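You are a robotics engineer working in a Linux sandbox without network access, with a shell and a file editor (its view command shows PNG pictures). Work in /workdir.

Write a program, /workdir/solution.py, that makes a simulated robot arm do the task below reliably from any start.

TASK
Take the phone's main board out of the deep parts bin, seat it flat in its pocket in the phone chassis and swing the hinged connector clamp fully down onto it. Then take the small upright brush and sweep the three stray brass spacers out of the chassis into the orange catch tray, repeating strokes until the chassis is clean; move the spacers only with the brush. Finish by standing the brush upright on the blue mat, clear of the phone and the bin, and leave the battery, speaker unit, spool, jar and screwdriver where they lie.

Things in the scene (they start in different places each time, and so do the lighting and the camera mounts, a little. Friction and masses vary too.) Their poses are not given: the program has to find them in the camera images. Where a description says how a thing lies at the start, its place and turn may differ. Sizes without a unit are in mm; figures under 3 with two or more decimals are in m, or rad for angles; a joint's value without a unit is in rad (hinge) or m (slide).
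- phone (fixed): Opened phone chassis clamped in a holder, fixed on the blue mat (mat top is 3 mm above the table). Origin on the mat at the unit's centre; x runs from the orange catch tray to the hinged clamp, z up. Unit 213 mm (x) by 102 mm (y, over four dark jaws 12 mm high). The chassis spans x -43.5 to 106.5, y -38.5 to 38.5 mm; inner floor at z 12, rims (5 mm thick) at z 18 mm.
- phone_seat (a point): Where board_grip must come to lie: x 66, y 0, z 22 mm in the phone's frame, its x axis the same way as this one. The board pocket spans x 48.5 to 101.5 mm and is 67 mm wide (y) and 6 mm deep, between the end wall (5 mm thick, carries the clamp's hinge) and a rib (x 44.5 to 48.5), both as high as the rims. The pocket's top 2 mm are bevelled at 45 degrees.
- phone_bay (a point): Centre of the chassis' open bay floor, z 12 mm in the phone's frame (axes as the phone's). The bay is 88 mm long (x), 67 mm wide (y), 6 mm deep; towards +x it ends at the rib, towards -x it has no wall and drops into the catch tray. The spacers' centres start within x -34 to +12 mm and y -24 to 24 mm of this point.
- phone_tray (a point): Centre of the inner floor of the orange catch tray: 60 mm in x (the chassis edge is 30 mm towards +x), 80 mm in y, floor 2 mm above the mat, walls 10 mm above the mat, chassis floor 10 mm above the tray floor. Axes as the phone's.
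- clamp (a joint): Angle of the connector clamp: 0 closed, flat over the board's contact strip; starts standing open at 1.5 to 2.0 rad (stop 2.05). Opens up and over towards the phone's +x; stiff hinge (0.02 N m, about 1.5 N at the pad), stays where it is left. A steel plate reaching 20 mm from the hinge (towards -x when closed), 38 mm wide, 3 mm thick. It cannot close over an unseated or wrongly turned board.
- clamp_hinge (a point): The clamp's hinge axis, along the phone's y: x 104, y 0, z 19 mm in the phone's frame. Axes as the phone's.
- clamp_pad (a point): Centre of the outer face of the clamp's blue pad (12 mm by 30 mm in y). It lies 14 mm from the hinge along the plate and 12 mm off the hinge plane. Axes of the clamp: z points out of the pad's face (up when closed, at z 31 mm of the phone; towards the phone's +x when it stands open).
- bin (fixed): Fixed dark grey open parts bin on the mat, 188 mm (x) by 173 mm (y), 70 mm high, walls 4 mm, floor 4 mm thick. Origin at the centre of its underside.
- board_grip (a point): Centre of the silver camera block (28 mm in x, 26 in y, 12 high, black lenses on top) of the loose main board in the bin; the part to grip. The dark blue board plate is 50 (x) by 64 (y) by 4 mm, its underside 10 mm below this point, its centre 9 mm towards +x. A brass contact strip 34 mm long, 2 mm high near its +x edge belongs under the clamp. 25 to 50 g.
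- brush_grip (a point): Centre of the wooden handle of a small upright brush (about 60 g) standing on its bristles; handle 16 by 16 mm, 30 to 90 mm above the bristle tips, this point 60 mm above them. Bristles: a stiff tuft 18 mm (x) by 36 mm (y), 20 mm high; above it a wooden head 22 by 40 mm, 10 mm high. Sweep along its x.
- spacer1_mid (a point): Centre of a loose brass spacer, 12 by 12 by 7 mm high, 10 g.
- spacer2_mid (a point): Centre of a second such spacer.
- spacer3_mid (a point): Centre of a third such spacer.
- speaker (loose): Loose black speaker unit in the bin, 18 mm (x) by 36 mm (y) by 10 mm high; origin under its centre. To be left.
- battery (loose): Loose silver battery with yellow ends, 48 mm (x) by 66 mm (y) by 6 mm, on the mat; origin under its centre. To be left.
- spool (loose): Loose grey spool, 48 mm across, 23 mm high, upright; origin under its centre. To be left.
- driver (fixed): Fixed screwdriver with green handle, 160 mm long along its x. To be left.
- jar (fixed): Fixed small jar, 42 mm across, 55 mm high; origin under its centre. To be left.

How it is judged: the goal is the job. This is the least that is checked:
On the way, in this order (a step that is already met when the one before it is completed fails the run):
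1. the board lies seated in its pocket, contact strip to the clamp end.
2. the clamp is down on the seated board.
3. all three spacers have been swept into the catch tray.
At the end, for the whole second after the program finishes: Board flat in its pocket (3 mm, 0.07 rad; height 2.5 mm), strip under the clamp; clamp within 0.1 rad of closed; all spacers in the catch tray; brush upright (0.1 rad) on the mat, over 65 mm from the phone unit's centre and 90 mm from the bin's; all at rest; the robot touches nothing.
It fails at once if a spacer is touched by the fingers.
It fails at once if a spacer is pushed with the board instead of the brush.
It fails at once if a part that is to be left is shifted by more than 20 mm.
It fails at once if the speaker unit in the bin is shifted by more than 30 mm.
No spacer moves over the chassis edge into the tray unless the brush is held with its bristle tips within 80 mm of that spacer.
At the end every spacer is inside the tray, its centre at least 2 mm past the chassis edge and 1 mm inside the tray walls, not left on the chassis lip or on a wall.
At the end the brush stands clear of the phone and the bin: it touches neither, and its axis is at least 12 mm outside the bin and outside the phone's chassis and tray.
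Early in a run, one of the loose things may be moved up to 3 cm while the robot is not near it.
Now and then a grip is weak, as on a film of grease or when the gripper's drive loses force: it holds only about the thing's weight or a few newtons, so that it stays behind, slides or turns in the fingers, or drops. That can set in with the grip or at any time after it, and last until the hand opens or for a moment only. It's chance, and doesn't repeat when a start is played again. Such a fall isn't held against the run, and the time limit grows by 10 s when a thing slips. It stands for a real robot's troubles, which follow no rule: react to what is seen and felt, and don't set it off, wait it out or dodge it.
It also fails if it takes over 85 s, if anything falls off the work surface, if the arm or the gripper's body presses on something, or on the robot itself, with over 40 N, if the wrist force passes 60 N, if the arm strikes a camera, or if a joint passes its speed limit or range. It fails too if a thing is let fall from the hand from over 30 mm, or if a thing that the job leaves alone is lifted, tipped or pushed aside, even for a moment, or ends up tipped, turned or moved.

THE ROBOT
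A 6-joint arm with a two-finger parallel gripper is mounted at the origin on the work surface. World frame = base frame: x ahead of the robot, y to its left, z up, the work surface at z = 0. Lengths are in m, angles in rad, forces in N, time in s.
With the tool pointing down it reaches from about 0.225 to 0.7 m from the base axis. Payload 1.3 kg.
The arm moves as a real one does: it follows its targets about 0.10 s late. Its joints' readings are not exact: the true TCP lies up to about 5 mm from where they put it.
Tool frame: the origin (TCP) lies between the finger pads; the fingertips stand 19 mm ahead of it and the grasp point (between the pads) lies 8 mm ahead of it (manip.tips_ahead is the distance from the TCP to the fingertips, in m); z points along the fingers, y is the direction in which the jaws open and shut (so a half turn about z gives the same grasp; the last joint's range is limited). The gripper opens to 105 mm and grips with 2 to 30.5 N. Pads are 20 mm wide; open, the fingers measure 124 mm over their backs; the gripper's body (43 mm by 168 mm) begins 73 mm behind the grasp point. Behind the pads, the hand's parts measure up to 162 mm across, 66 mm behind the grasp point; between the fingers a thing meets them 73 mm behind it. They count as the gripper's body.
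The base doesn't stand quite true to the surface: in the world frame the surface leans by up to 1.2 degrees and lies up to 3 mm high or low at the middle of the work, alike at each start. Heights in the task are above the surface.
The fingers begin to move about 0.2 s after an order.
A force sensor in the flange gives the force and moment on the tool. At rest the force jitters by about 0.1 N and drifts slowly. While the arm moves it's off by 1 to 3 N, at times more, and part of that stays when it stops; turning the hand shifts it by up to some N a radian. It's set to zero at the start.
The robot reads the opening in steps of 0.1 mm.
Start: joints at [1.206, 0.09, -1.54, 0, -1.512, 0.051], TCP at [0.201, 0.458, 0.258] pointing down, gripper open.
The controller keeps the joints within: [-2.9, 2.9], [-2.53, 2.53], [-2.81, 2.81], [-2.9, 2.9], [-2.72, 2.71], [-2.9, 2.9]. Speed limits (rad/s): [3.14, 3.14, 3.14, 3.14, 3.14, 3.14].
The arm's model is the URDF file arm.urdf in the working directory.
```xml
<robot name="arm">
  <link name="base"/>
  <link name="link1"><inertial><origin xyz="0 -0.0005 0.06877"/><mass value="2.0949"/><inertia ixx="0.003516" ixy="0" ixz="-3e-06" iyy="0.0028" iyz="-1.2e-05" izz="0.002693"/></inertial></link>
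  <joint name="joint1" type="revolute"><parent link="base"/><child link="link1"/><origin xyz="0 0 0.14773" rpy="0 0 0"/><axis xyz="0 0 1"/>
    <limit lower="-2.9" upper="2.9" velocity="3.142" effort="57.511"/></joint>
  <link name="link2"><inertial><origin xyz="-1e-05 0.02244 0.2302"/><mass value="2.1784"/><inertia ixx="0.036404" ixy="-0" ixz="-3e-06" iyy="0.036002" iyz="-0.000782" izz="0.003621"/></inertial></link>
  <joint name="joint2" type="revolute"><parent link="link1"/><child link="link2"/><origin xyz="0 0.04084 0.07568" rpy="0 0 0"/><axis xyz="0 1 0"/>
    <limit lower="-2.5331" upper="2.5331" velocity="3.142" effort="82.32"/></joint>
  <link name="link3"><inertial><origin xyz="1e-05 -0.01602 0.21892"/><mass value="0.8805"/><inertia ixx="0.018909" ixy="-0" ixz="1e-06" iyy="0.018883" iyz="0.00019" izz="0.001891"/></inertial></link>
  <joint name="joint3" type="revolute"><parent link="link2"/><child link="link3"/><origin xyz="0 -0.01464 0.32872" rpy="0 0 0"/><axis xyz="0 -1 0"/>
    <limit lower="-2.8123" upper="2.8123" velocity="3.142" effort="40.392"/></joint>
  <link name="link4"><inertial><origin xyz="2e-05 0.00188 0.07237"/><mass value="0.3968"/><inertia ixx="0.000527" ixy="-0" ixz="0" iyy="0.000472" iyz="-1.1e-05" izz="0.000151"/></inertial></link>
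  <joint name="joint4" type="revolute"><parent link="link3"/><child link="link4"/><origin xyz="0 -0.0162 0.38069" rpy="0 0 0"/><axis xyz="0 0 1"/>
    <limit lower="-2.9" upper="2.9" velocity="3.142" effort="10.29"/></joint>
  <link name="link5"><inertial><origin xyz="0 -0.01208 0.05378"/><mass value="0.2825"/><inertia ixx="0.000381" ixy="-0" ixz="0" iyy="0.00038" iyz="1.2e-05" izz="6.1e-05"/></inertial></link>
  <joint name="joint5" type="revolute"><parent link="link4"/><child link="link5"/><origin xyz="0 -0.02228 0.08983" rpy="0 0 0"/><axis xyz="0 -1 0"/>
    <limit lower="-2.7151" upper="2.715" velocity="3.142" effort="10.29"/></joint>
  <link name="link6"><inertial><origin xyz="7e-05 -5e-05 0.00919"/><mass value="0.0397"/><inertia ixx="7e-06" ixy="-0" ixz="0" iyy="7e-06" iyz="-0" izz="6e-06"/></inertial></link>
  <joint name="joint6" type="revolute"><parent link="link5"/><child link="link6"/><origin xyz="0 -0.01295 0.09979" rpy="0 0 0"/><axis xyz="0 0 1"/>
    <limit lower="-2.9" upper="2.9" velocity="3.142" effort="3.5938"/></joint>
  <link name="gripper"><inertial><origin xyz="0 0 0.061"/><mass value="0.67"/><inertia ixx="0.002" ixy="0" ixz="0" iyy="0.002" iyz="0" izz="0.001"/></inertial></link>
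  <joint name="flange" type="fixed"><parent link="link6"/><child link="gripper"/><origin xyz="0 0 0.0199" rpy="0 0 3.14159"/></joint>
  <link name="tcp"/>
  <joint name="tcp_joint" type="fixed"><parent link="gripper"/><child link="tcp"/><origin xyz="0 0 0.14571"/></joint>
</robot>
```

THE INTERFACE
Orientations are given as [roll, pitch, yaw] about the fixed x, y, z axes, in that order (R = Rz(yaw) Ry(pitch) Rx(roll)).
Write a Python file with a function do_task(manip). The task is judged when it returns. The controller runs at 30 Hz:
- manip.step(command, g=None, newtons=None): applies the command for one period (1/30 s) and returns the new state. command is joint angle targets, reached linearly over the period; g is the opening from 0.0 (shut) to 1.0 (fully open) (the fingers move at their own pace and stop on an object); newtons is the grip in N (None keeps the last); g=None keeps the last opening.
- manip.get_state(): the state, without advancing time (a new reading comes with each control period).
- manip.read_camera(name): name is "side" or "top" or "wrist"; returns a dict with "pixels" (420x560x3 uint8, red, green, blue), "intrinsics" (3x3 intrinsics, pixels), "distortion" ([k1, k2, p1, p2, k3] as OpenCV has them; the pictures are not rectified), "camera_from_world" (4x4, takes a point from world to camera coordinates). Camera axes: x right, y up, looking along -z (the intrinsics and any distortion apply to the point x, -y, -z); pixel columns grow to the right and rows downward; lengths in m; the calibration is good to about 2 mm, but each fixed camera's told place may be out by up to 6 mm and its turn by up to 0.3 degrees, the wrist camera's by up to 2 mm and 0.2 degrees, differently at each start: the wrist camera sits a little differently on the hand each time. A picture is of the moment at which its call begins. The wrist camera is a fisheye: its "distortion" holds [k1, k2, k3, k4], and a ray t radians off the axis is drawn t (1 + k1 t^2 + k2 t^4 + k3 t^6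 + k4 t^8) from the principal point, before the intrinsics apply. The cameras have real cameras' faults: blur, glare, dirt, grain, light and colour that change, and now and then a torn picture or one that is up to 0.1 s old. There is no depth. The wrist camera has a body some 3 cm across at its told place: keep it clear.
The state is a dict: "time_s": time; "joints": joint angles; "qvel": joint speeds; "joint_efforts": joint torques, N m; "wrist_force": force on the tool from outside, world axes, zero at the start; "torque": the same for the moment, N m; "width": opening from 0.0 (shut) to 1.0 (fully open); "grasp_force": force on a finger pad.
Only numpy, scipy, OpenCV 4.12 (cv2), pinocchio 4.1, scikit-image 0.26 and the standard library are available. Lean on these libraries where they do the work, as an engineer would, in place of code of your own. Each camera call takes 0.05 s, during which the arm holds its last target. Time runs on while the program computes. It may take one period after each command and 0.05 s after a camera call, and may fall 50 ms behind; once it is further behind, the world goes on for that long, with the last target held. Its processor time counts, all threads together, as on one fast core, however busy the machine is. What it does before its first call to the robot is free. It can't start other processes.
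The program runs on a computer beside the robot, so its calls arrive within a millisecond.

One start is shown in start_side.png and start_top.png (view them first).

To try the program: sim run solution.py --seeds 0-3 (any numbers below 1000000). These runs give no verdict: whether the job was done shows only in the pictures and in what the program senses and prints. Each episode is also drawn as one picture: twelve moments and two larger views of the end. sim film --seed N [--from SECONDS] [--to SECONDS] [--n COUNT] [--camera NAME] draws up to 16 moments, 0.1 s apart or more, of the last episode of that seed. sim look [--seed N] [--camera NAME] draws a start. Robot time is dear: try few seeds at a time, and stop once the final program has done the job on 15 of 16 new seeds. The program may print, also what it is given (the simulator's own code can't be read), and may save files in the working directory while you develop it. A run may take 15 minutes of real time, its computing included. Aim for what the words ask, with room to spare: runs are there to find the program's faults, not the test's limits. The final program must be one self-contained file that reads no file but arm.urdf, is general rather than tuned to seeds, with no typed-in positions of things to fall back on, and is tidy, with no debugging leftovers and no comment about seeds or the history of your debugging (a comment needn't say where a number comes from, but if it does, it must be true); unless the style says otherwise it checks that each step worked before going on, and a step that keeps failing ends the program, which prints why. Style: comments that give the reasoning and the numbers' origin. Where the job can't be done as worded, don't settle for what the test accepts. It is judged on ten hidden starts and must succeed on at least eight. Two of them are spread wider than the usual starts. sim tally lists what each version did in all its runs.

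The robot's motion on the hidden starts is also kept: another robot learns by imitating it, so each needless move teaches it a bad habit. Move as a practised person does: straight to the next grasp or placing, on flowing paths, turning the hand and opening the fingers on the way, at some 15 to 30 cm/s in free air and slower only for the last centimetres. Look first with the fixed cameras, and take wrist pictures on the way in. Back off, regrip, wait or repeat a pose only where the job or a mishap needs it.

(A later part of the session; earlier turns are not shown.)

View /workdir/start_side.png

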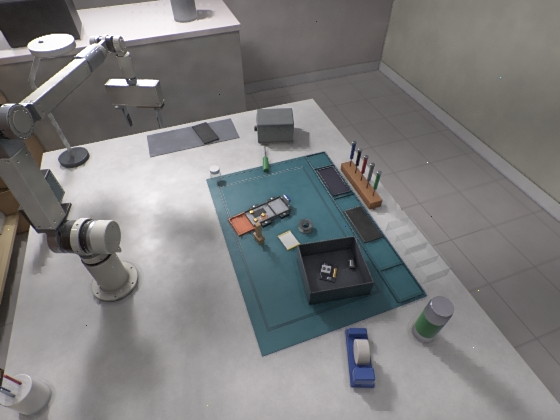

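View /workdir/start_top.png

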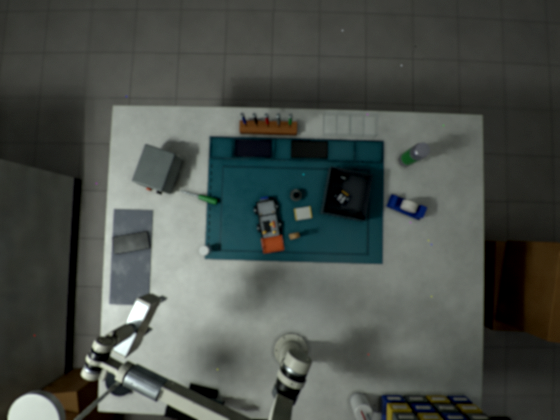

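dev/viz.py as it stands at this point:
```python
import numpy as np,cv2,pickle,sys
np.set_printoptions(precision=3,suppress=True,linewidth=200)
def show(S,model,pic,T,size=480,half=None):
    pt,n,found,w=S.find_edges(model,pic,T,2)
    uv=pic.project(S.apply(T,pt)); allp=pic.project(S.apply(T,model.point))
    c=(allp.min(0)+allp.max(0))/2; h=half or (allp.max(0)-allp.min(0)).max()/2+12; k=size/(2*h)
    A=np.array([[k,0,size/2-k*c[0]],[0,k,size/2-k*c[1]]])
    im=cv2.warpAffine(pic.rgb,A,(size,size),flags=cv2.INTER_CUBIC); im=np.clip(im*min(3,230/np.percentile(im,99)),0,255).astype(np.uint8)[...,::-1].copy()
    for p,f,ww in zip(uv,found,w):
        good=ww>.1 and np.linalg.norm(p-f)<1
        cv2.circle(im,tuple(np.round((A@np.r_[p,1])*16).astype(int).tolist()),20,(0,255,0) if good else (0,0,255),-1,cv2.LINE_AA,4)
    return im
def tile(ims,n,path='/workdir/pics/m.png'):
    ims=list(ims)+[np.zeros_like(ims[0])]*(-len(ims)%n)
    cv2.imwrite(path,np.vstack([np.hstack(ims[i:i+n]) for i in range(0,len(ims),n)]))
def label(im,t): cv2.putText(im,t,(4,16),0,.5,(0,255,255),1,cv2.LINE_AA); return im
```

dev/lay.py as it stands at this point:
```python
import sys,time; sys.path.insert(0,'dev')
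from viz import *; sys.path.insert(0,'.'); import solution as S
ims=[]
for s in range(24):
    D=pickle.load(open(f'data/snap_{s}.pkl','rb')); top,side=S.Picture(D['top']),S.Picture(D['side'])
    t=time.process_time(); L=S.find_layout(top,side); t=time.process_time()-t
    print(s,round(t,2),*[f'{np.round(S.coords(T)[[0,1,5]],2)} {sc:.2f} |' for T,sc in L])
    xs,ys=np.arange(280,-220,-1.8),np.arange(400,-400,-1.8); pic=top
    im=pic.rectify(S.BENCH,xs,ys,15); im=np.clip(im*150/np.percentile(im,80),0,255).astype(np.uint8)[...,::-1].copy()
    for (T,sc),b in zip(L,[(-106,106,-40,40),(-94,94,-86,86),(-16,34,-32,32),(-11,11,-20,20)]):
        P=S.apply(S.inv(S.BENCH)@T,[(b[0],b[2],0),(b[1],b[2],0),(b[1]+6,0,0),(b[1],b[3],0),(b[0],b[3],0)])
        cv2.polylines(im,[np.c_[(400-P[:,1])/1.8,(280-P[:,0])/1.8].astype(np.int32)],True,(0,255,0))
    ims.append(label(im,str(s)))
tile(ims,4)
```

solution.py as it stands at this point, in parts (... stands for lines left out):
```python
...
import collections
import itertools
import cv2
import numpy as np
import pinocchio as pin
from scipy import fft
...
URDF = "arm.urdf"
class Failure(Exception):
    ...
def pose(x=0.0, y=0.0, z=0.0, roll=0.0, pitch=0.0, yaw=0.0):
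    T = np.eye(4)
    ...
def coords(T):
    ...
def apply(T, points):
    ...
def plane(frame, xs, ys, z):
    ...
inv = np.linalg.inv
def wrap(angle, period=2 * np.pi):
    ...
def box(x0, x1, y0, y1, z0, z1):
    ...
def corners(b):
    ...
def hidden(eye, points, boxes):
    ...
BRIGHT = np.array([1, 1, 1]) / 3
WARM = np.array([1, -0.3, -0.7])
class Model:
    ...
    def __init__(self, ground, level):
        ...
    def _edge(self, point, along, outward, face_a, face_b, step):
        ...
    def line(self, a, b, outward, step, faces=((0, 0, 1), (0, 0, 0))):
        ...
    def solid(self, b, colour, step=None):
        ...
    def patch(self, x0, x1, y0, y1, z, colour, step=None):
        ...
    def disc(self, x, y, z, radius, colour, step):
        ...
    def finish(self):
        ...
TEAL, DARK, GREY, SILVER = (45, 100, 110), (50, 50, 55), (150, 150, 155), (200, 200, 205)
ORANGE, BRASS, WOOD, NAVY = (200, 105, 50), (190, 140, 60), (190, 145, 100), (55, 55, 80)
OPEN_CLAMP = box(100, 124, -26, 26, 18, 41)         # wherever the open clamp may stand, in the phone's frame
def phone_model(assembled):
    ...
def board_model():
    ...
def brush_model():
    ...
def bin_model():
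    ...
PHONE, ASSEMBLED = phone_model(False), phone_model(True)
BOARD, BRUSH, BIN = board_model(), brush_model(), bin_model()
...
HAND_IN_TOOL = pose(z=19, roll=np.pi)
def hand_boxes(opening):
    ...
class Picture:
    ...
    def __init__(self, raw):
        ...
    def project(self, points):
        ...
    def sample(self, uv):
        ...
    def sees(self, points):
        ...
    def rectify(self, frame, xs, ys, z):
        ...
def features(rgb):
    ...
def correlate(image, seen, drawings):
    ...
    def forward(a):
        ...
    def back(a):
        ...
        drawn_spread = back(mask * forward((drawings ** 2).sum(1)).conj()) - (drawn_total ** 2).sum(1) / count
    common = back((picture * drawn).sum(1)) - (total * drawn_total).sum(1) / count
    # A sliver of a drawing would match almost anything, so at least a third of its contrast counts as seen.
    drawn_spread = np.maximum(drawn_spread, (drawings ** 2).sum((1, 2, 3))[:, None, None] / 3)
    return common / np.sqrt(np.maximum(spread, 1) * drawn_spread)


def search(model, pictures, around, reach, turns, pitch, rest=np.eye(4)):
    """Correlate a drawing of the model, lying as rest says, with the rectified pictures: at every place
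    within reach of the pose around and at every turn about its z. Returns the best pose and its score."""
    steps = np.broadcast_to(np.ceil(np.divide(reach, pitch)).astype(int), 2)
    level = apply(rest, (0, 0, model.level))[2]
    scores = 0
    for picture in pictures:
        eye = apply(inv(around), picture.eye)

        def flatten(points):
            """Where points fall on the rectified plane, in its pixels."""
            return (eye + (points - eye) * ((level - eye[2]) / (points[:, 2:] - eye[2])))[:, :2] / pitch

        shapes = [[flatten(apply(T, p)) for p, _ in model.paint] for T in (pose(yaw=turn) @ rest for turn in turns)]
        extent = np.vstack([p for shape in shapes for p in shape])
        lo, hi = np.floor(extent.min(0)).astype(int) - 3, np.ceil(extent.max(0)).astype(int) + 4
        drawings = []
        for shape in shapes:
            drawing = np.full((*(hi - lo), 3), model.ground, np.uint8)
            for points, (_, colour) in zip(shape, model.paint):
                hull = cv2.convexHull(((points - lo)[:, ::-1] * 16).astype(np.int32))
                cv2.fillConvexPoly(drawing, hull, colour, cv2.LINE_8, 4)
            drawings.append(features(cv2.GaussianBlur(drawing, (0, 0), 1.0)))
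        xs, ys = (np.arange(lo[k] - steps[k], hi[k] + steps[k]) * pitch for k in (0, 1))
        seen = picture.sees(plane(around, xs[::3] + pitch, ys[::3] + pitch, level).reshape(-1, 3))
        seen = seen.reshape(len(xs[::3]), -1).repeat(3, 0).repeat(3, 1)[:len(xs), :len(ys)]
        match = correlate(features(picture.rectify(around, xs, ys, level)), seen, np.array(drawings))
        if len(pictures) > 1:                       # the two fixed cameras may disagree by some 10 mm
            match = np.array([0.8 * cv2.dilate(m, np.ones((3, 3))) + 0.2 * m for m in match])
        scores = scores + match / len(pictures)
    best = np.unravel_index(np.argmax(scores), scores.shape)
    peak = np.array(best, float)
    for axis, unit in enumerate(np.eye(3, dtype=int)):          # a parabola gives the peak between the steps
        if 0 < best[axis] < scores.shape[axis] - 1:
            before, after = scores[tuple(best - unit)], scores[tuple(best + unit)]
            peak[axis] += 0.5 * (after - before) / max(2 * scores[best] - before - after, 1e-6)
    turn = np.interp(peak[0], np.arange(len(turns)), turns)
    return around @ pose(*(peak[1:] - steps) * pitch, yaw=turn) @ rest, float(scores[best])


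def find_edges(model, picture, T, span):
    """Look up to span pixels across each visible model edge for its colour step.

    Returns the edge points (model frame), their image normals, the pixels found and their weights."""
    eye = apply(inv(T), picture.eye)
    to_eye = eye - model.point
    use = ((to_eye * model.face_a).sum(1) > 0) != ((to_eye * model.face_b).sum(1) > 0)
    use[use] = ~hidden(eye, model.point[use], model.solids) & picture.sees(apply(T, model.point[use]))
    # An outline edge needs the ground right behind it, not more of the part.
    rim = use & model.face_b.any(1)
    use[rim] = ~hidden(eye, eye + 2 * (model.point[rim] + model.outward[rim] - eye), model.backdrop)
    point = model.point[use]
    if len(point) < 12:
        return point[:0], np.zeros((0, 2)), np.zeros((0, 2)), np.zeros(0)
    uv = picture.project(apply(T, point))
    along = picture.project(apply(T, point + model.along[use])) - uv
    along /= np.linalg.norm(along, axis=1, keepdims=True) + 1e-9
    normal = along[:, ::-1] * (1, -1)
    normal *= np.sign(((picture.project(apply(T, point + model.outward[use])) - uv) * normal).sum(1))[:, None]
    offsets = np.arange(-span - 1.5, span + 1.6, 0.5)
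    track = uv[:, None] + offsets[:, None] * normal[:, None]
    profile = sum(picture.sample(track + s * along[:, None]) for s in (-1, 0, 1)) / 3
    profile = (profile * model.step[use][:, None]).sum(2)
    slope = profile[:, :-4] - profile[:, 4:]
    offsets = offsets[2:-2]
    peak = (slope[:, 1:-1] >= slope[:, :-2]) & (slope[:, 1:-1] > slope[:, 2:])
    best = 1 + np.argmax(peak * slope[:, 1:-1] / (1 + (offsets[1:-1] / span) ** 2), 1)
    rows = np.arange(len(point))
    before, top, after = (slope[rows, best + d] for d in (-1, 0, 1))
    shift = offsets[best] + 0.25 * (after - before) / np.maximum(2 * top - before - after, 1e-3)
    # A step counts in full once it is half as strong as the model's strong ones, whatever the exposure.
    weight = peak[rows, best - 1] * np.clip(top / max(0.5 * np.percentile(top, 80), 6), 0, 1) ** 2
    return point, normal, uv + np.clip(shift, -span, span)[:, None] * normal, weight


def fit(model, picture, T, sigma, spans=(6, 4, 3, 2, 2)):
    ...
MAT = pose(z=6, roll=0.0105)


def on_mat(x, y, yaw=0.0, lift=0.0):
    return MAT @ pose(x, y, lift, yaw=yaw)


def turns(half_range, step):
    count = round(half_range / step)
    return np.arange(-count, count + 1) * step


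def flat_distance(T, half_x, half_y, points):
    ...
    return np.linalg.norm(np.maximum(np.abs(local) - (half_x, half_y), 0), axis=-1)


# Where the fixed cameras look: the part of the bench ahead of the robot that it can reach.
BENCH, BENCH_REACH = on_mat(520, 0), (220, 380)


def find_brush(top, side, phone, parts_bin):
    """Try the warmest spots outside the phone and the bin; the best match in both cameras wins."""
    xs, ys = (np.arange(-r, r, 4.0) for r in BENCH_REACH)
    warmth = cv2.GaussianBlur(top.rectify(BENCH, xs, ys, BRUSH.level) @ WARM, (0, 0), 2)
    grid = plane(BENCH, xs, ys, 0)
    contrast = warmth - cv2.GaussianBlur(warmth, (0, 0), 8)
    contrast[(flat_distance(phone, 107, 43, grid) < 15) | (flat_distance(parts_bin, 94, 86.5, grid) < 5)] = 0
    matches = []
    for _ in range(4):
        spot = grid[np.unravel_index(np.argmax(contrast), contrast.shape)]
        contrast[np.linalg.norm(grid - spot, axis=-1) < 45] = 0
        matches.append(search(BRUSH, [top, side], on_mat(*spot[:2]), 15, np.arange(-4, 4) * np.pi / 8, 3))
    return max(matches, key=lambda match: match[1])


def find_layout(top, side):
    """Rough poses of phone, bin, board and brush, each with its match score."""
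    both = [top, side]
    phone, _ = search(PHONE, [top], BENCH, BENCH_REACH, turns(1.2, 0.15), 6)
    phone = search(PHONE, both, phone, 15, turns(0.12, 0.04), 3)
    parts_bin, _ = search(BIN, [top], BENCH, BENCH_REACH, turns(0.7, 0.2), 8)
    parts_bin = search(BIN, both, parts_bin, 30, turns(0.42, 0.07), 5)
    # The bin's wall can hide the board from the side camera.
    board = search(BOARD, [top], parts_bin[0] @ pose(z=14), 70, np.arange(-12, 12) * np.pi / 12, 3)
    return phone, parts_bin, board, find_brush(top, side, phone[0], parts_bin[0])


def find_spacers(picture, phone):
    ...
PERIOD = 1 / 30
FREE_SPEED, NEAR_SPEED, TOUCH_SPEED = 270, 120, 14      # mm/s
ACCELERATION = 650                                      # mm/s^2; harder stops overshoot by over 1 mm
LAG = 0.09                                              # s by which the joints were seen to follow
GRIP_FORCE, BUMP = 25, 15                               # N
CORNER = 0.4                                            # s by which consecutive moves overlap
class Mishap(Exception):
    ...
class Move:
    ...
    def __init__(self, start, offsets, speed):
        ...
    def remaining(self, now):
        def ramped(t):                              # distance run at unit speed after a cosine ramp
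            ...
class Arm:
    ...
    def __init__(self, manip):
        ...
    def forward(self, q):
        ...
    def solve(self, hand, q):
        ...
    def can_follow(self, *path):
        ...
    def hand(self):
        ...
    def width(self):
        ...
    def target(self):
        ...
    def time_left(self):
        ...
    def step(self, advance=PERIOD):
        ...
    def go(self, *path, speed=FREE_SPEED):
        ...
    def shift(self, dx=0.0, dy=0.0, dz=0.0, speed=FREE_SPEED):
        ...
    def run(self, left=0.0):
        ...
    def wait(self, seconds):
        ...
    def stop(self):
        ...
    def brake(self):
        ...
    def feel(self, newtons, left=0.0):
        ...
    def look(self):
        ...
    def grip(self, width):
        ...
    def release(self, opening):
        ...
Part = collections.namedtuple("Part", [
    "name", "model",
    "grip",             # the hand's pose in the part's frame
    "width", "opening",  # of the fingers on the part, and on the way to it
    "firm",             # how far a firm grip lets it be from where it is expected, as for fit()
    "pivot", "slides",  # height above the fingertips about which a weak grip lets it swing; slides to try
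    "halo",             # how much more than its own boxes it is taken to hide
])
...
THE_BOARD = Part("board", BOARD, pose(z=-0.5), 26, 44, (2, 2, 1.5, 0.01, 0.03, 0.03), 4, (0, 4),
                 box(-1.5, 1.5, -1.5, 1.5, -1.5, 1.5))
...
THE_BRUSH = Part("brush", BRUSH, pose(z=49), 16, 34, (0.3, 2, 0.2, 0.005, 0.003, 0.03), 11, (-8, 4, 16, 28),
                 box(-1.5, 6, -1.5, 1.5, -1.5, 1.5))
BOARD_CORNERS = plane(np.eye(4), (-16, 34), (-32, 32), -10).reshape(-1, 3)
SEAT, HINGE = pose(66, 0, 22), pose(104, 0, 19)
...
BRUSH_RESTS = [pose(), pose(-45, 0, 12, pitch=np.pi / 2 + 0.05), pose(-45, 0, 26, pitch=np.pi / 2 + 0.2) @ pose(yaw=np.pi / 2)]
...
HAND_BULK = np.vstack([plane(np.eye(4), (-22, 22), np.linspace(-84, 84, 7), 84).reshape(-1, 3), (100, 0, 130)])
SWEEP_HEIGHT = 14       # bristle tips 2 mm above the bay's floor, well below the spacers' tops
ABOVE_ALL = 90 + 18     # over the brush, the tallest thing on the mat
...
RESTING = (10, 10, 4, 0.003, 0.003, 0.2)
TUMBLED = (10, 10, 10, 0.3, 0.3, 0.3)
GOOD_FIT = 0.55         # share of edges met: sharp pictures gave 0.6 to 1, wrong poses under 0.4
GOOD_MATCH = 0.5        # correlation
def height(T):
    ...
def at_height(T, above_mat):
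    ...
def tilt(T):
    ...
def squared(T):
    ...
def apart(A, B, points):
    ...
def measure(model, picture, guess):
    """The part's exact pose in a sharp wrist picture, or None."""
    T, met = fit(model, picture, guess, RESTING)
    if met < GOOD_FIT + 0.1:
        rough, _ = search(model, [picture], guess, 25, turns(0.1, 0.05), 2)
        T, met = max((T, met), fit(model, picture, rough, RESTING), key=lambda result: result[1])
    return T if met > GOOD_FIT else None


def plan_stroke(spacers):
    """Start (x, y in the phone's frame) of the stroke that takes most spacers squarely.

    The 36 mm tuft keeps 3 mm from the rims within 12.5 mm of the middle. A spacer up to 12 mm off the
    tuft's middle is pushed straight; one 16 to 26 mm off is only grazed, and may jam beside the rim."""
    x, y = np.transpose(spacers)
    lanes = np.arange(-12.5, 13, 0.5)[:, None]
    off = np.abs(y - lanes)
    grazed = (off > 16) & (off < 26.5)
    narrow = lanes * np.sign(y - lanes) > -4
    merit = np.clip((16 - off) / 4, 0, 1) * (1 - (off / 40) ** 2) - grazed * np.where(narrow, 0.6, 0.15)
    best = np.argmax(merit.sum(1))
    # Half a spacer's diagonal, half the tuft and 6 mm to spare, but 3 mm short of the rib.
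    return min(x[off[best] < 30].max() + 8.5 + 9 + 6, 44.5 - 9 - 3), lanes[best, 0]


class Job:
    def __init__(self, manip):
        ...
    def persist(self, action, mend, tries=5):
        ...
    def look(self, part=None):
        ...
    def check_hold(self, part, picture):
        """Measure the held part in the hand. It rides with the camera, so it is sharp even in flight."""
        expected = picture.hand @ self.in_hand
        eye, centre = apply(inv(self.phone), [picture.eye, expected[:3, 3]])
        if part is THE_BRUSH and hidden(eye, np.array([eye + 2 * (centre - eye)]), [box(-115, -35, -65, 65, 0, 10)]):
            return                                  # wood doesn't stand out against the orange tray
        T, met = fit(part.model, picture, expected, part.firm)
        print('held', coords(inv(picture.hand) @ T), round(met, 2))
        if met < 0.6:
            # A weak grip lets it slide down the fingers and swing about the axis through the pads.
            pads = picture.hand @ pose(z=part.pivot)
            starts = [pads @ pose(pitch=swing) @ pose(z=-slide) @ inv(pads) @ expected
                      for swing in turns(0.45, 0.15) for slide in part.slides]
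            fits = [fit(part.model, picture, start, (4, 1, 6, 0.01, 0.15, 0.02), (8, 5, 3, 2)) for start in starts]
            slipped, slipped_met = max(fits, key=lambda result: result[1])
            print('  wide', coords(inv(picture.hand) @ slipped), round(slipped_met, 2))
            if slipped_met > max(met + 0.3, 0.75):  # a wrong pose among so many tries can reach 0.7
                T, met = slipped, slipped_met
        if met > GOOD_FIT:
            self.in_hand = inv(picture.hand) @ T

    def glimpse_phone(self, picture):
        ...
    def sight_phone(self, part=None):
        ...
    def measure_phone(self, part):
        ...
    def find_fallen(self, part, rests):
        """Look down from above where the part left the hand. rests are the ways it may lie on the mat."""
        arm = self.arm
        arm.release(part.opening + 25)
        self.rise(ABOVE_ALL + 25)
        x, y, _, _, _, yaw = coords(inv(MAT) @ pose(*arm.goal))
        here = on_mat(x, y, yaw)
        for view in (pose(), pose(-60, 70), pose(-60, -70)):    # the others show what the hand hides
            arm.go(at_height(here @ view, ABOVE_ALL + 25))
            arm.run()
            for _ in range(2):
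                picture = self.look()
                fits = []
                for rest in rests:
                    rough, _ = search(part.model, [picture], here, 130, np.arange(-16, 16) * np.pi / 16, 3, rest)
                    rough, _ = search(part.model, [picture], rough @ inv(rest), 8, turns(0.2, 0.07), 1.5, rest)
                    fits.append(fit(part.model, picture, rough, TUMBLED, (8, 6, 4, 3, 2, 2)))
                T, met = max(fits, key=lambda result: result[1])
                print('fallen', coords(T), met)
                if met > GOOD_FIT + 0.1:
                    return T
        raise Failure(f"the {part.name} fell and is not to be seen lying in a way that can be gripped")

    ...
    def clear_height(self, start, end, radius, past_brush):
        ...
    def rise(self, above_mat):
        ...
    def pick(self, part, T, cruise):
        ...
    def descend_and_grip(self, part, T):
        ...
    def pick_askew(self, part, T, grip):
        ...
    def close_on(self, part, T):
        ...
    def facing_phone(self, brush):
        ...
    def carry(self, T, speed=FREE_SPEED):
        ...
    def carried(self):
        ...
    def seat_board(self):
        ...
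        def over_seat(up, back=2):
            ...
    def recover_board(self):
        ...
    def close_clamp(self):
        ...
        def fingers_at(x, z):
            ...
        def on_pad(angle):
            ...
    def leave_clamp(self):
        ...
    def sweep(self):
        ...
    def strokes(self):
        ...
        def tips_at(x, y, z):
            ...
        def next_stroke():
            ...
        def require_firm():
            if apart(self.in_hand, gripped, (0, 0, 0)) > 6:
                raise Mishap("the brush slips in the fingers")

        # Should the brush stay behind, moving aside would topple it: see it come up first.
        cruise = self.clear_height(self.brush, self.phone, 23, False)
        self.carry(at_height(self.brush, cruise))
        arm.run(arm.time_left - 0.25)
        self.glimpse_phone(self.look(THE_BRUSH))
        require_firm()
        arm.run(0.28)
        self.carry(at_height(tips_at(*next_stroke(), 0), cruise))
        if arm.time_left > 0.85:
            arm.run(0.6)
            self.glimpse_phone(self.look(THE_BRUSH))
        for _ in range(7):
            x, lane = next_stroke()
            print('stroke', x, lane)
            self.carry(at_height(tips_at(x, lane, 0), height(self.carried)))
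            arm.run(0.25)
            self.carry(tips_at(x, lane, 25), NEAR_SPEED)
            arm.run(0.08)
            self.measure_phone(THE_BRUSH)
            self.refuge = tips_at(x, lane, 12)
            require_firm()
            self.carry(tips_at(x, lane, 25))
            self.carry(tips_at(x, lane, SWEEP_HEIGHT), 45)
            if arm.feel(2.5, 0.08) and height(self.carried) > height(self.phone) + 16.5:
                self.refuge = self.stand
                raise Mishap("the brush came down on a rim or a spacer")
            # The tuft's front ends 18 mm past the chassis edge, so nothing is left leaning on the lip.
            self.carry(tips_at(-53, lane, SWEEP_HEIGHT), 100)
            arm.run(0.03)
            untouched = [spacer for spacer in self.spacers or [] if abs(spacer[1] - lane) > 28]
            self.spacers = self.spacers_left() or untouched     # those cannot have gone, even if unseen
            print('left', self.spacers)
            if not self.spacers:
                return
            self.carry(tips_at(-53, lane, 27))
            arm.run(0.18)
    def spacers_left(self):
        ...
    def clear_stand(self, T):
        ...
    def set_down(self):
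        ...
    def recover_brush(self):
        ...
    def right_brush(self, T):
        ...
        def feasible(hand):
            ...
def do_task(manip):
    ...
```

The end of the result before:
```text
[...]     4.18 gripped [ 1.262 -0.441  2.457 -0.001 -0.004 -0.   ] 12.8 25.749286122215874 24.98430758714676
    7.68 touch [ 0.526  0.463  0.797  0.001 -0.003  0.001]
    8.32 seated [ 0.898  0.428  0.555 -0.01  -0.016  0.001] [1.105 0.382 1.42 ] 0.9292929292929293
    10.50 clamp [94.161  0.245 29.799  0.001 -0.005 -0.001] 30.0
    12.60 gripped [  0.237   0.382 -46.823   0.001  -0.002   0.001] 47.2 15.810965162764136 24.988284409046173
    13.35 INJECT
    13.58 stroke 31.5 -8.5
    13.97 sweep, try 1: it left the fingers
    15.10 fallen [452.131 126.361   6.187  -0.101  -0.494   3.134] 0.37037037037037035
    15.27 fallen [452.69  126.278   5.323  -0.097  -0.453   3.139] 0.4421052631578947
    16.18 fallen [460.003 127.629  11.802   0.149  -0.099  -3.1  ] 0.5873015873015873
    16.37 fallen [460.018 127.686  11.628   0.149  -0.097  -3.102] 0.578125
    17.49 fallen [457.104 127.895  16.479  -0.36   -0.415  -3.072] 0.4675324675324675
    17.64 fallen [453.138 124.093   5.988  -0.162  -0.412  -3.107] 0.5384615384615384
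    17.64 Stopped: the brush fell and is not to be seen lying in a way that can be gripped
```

```bash
cd /workdir; cat > dev/last.py <<'E'
import sys; sys.path.insert(0,'dev')
from viz import *
ims=[]
for s in sys.argv[1:]:
    D=pickle.load(open(f'data/run_{s}.pkl','rb'))
    for r in (D['pics'][-1][2],D['pics'][-5 if len(D['pics'])>6 else -1][2],D['fin']['side']):
        im=r['pixels'].astype(float); ims.append(label(np.clip(im*220/np.percentile(im,97),0,255).astype(np.uint8)[...,::-1].copy(),s))
tile(ims,3)
E
python3 dev/last.py 18 19 20
```

View /workdir/pics/m.png

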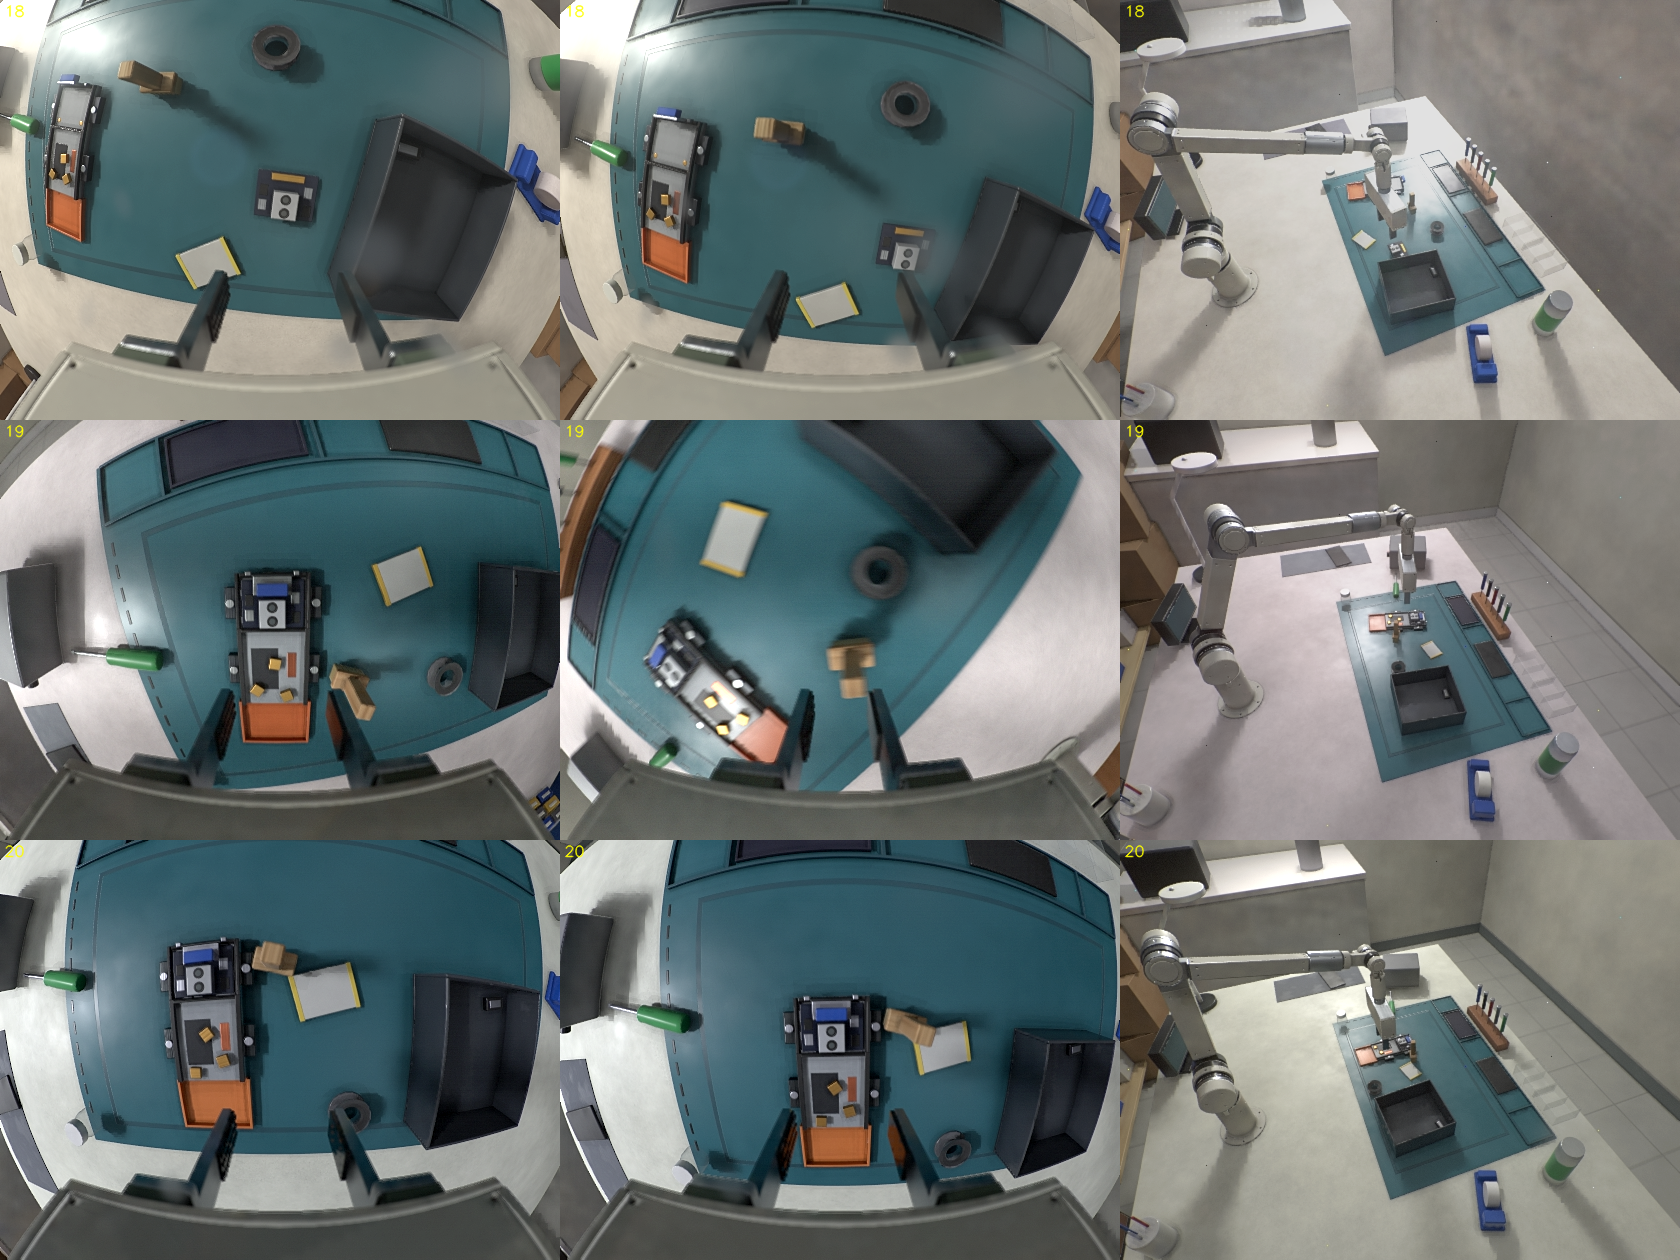

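```bash
cd /workdir; python3 - <<'E'
s=open('solution.py').read()
def rep(a,b):
    global s
    assert s.count(a)==1,(s.count(a),a)
    s=s.replace(a,b)
def between(a,b,new):
    global s
    i=s.index(a); j=s.index(b,i) if b else len(s); s=s[:i]+new+s[j:]
rep("def search(model, pictures, around, reach, turns, pitch, rest=np.eye(4)):","def search(model, pictures, around, reach, turns, pitch, rest=np.eye(4), ground=None):")
rep("model.ground, np.uint8","ground or model.ground, np.uint8")
between("def find_brush(","def find_layout",'''def warm_spots(picture, frame, reach, count, excluded):
    """Poses on the mat at the most wood- or brass-coloured spots within reach of frame, leaving out
    the rectangles (pose, half length, half width) in excluded."""
    xs, ys = (np.arange(-r, r, 4.0) for r in reach)
    grid = plane(frame, xs, ys, 20)
    warmth = cv2.GaussianBlur(picture.rectify(frame, xs, ys, 20) @ WARM, (0, 0), 2)
    contrast = (warmth - cv2.GaussianBlur(warmth, (0, 0), 8)) * picture.sees(grid.reshape(-1, 3)).reshape(warmth.shape)
    for rectangle in excluded:
        contrast[flat_distance(*rectangle, grid) == 0] = 0
    for _ in range(count):
        spot = grid[np.unravel_index(np.argmax(contrast), contrast.shape)]
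        contrast[np.linalg.norm(grid - spot, axis=-1) < 40] = 0
        yield on_mat(*spot[:2])


''')
rep("    return phone, parts_bin, board, find_brush(top, side, phone[0], parts_bin[0])\n",'''    spots = warm_spots(top, BENCH, BENCH_REACH, 5, [(phone[0], 122, 58), (parts_bin[0], 97, 90)])
    brush = best(search(BRUSH, both, spot, 15, turns(np.pi / 2, np.pi / 8), 3) for spot in spots)
    return phone, parts_bin, board, brush


def find_anyhow(model, rests, picture, around, phone):
    """A fallen part in a wrist picture, at any turn and in any of the rests. Returns its pose and the
    lesser of its correlation and its share of edges met."""
    matches = []
    for spot in warm_spots(picture, around, (190, 190), 7, [(phone @ pose(x=-78), 42, 52)]):
        for rest in rests:
            rough, _ = search(model, [picture], spot, 42, turns(np.pi, np.pi / 12), 3, rest, TEAL)
            matches.append((*search(model, [picture], rough @ inv(rest), 8, turns(0.2, 0.1), 2, rest, TEAL), rest))
    results = []
    for rough, score, rest in sorted(matches, key=lambda match: -match[1])[:4]:
        for sigma in ((10, 10, 6, 0.02, 0.02, 0.2), TUMBLED):
            T, met = fit(model, picture, rough, sigma, (8, 6, 4, 3, 2, 2))
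            results.append((T, min(met, score + 0.15) - 0.05 * (sigma is TUMBLED)))
    return best(results)
''')
rep("def turns(half_range",'''def best(results):
    """The best of some (pose, score) pairs."""
    return max(results, key=lambda result: result[1])


def turns(half_range''')
s=s.replace("    best = np.unravel_index(np.argmax(scores), scores.shape)\n    peak = np.array(best, float)","    top = np.unravel_index(np.argmax(scores), scores.shape)\n    peak = np.array(top, float)").replace("0 < best[axis]","0 < top[axis]").replace("tuple(best - unit)], scores[tuple(best + unit)","tuple(top - unit)], scores[tuple(top + unit)").replace("scores[best]","scores[top]")
s=s.replace("    best = np.argmax(merit.sum(1))","    chosen = np.argmax(merit.sum(1))").replace("off[best]","off[chosen]").replace("lanes[best, 0]","lanes[chosen, 0]")
s=s.replace("    best = 1 + np.argmax(peak","    at = 1 + np.argmax(peak").replace("best + d]","at + d]").replace("offsets[best]","offsets[at]").replace("peak[rows, best - 1]","peak[rows, at - 1]")
rep("max((T, met), fit(model, picture, rough, RESTING), key=lambda result: result[1])","best([(T, met), fit(model, picture, rough, RESTING)])")
rep("""            fits = [fit(part.model, picture, start, (4, 1, 6, 0.01, 0.15, 0.02), (8, 5, 3, 2)) for start in starts]
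            slipped, slipped_met = max(fits, key=lambda result: result[1])
""","""            slipped, slipped_met = best(fit(part.model, picture, start, (4, 1, 6, 0.01, 0.15, 0.02), (8, 5, 3, 2))
                                        for start in starts)
""")
between("                picture = self.look()\n                fits = []","        raise Failure(f\"the {part.name} fell",'''                T, score = find_anyhow(part.model, rests, self.look(), here, self.phone)
                print('fallen', coords(T), score)
                if score > GOOD_FIT + 0.1:
                    return T
''')
rep("self.carry(at_height(tips_at(x, lane, 0), height(self.carried)))","self.carry(at_height(tips_at(x, lane, 0), cruise))")
rep("            self.carry(tips_at(-53, lane, 27))\n","            cruise = height(tips_at(0, 0, 27))      # back over the spacers, whose tops are at 19 mm\n            self.carry(at_height(self.carried, cruise))\n")
open('solution.py','w').write(s)
E
cat > dev/fal.py <<'E'
import sys,time; sys.path.insert(0,'dev'); sys.path.insert(0,'.')
from viz import *; import solution as S
ims=[]
for a in sys.argv[1:]:
    s,n,k=a.split(':'); D=pickle.load(open(f'data/run_{s}.pkl','rb')); m=getattr(S,n); rests=S.BRUSH_RESTS if n=='BRUSH' else [S.pose(z=14)]
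    D0=[S.Picture(p[2]) for p in D['pics'][1:3]]; phone=S.find_layout(*D0)[0][0]
    idx=sorted({f[0] for f in D['fits']})[-int(k):]; here=None
    for i in idx:
        f=[f for f in D['fits'] if f[0]==i][0]; p=S.Picture(D['pics'][i][2]); p.hand=f[4]; p.blockers=f[5]
        if here is None: here=S.on_mat(*S.coords(p.hand)[[0,1,5]])
        t=time.process_time(); T,sc=S.find_anyhow(m,rests,p,here,phone); print(s,S.coords(T),round(sc,2),round(time.process_time()-t,2)); ims.append(label(show(S,m,p,T,320),'%s %.2f'%(s,sc)))
tile(ims,6)
E
OMP_NUM_THREADS=1 python3 dev/fal.py 18:BOARD:6 19:BRUSH:1 20:BRUSH:6; cp pics/m.png pics/m0.png; python3 dev/lay.py | awk -F'|' '{print $4}' | tr '\n' ' '
```

View /workdir/pics/m0.png

```text
18 [508.986 -67.087  14.762   0.01    0.     -0.013] 0.99 0.16
18 [509.145 -66.924  15.251   0.011   0.     -0.013] 0.98 0.16
18 [509.949 -65.968  17.025   0.012   0.     -0.016] 0.99 0.16
18 [509.966 -65.944  17.05    0.012   0.     -0.017] 0.99 0.16
18 [509.472 -66.581  16.972   0.008  -0.002  -0.013] 0.95 0.16
18 [509.494 -66.578  17.059   0.008  -0.001  -0.013] 0.94 0.16
19 [538.041 106.997   3.378   0.01   -0.     -0.453] 0.96 0.25
20 [596.042  72.3     5.089   0.006   0.006  -0.227] 0.8 0.26
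20 [596.05   72.331   5.126   0.006   0.006  -0.228] 0.79 0.26
20 [596.742  73.102   5.055  -0.016  -0.005   2.945] 0.8 0.26
20 [596.778  72.392   4.146  -0.015  -0.006   2.936] 0.8 0.26
20 [595.885  72.562   8.778   0.006   0.004  -0.241] 0.84 0.26
20 [595.838  72.523   8.677   0.004   0.004  -0.241] 0.84 0.26
 [630.46 -17.29  -0.76] 0.87   [562.79  13.49   0.17] 0.65   [478.18  62.05   0.41] 0.71   [573.9   24.99   0.45] 0.70   [602.65   1.23   0.72] 0.72   [488.53  47.86   0.04] 0.74   [603.35  21.82  -0.33] 0.84   [498.37 -83.01  -1.15] 0.75   [425.1  -23.97  -0.81] 0.78   [489.93  65.85   0.07] 0.67   [663.59  12.76   0.67] 0.75   [583.87 -96.05  -0.93] 0.76   [654.04  72.85   0.46] 0.72   [430.13 -24.01   0.71] 0.82   [437.37  33.74   0.79] 0.60   [498.14 -72.19  -1.13] 0.82   [697.41   8.7    0.51] 0.57   [635.63  38.77   0.19] 0.85   [627.36  58.08   0.  ] 0.48   [465.7   40.31  -0.86] 0.54   [655.78  28.22  -0.57] 0.76   [456.32 -17.35   0.35] 0.69   [692.57  68.31  -0.76] 0.89   [580.84   2.98   0.47] 0.83
```

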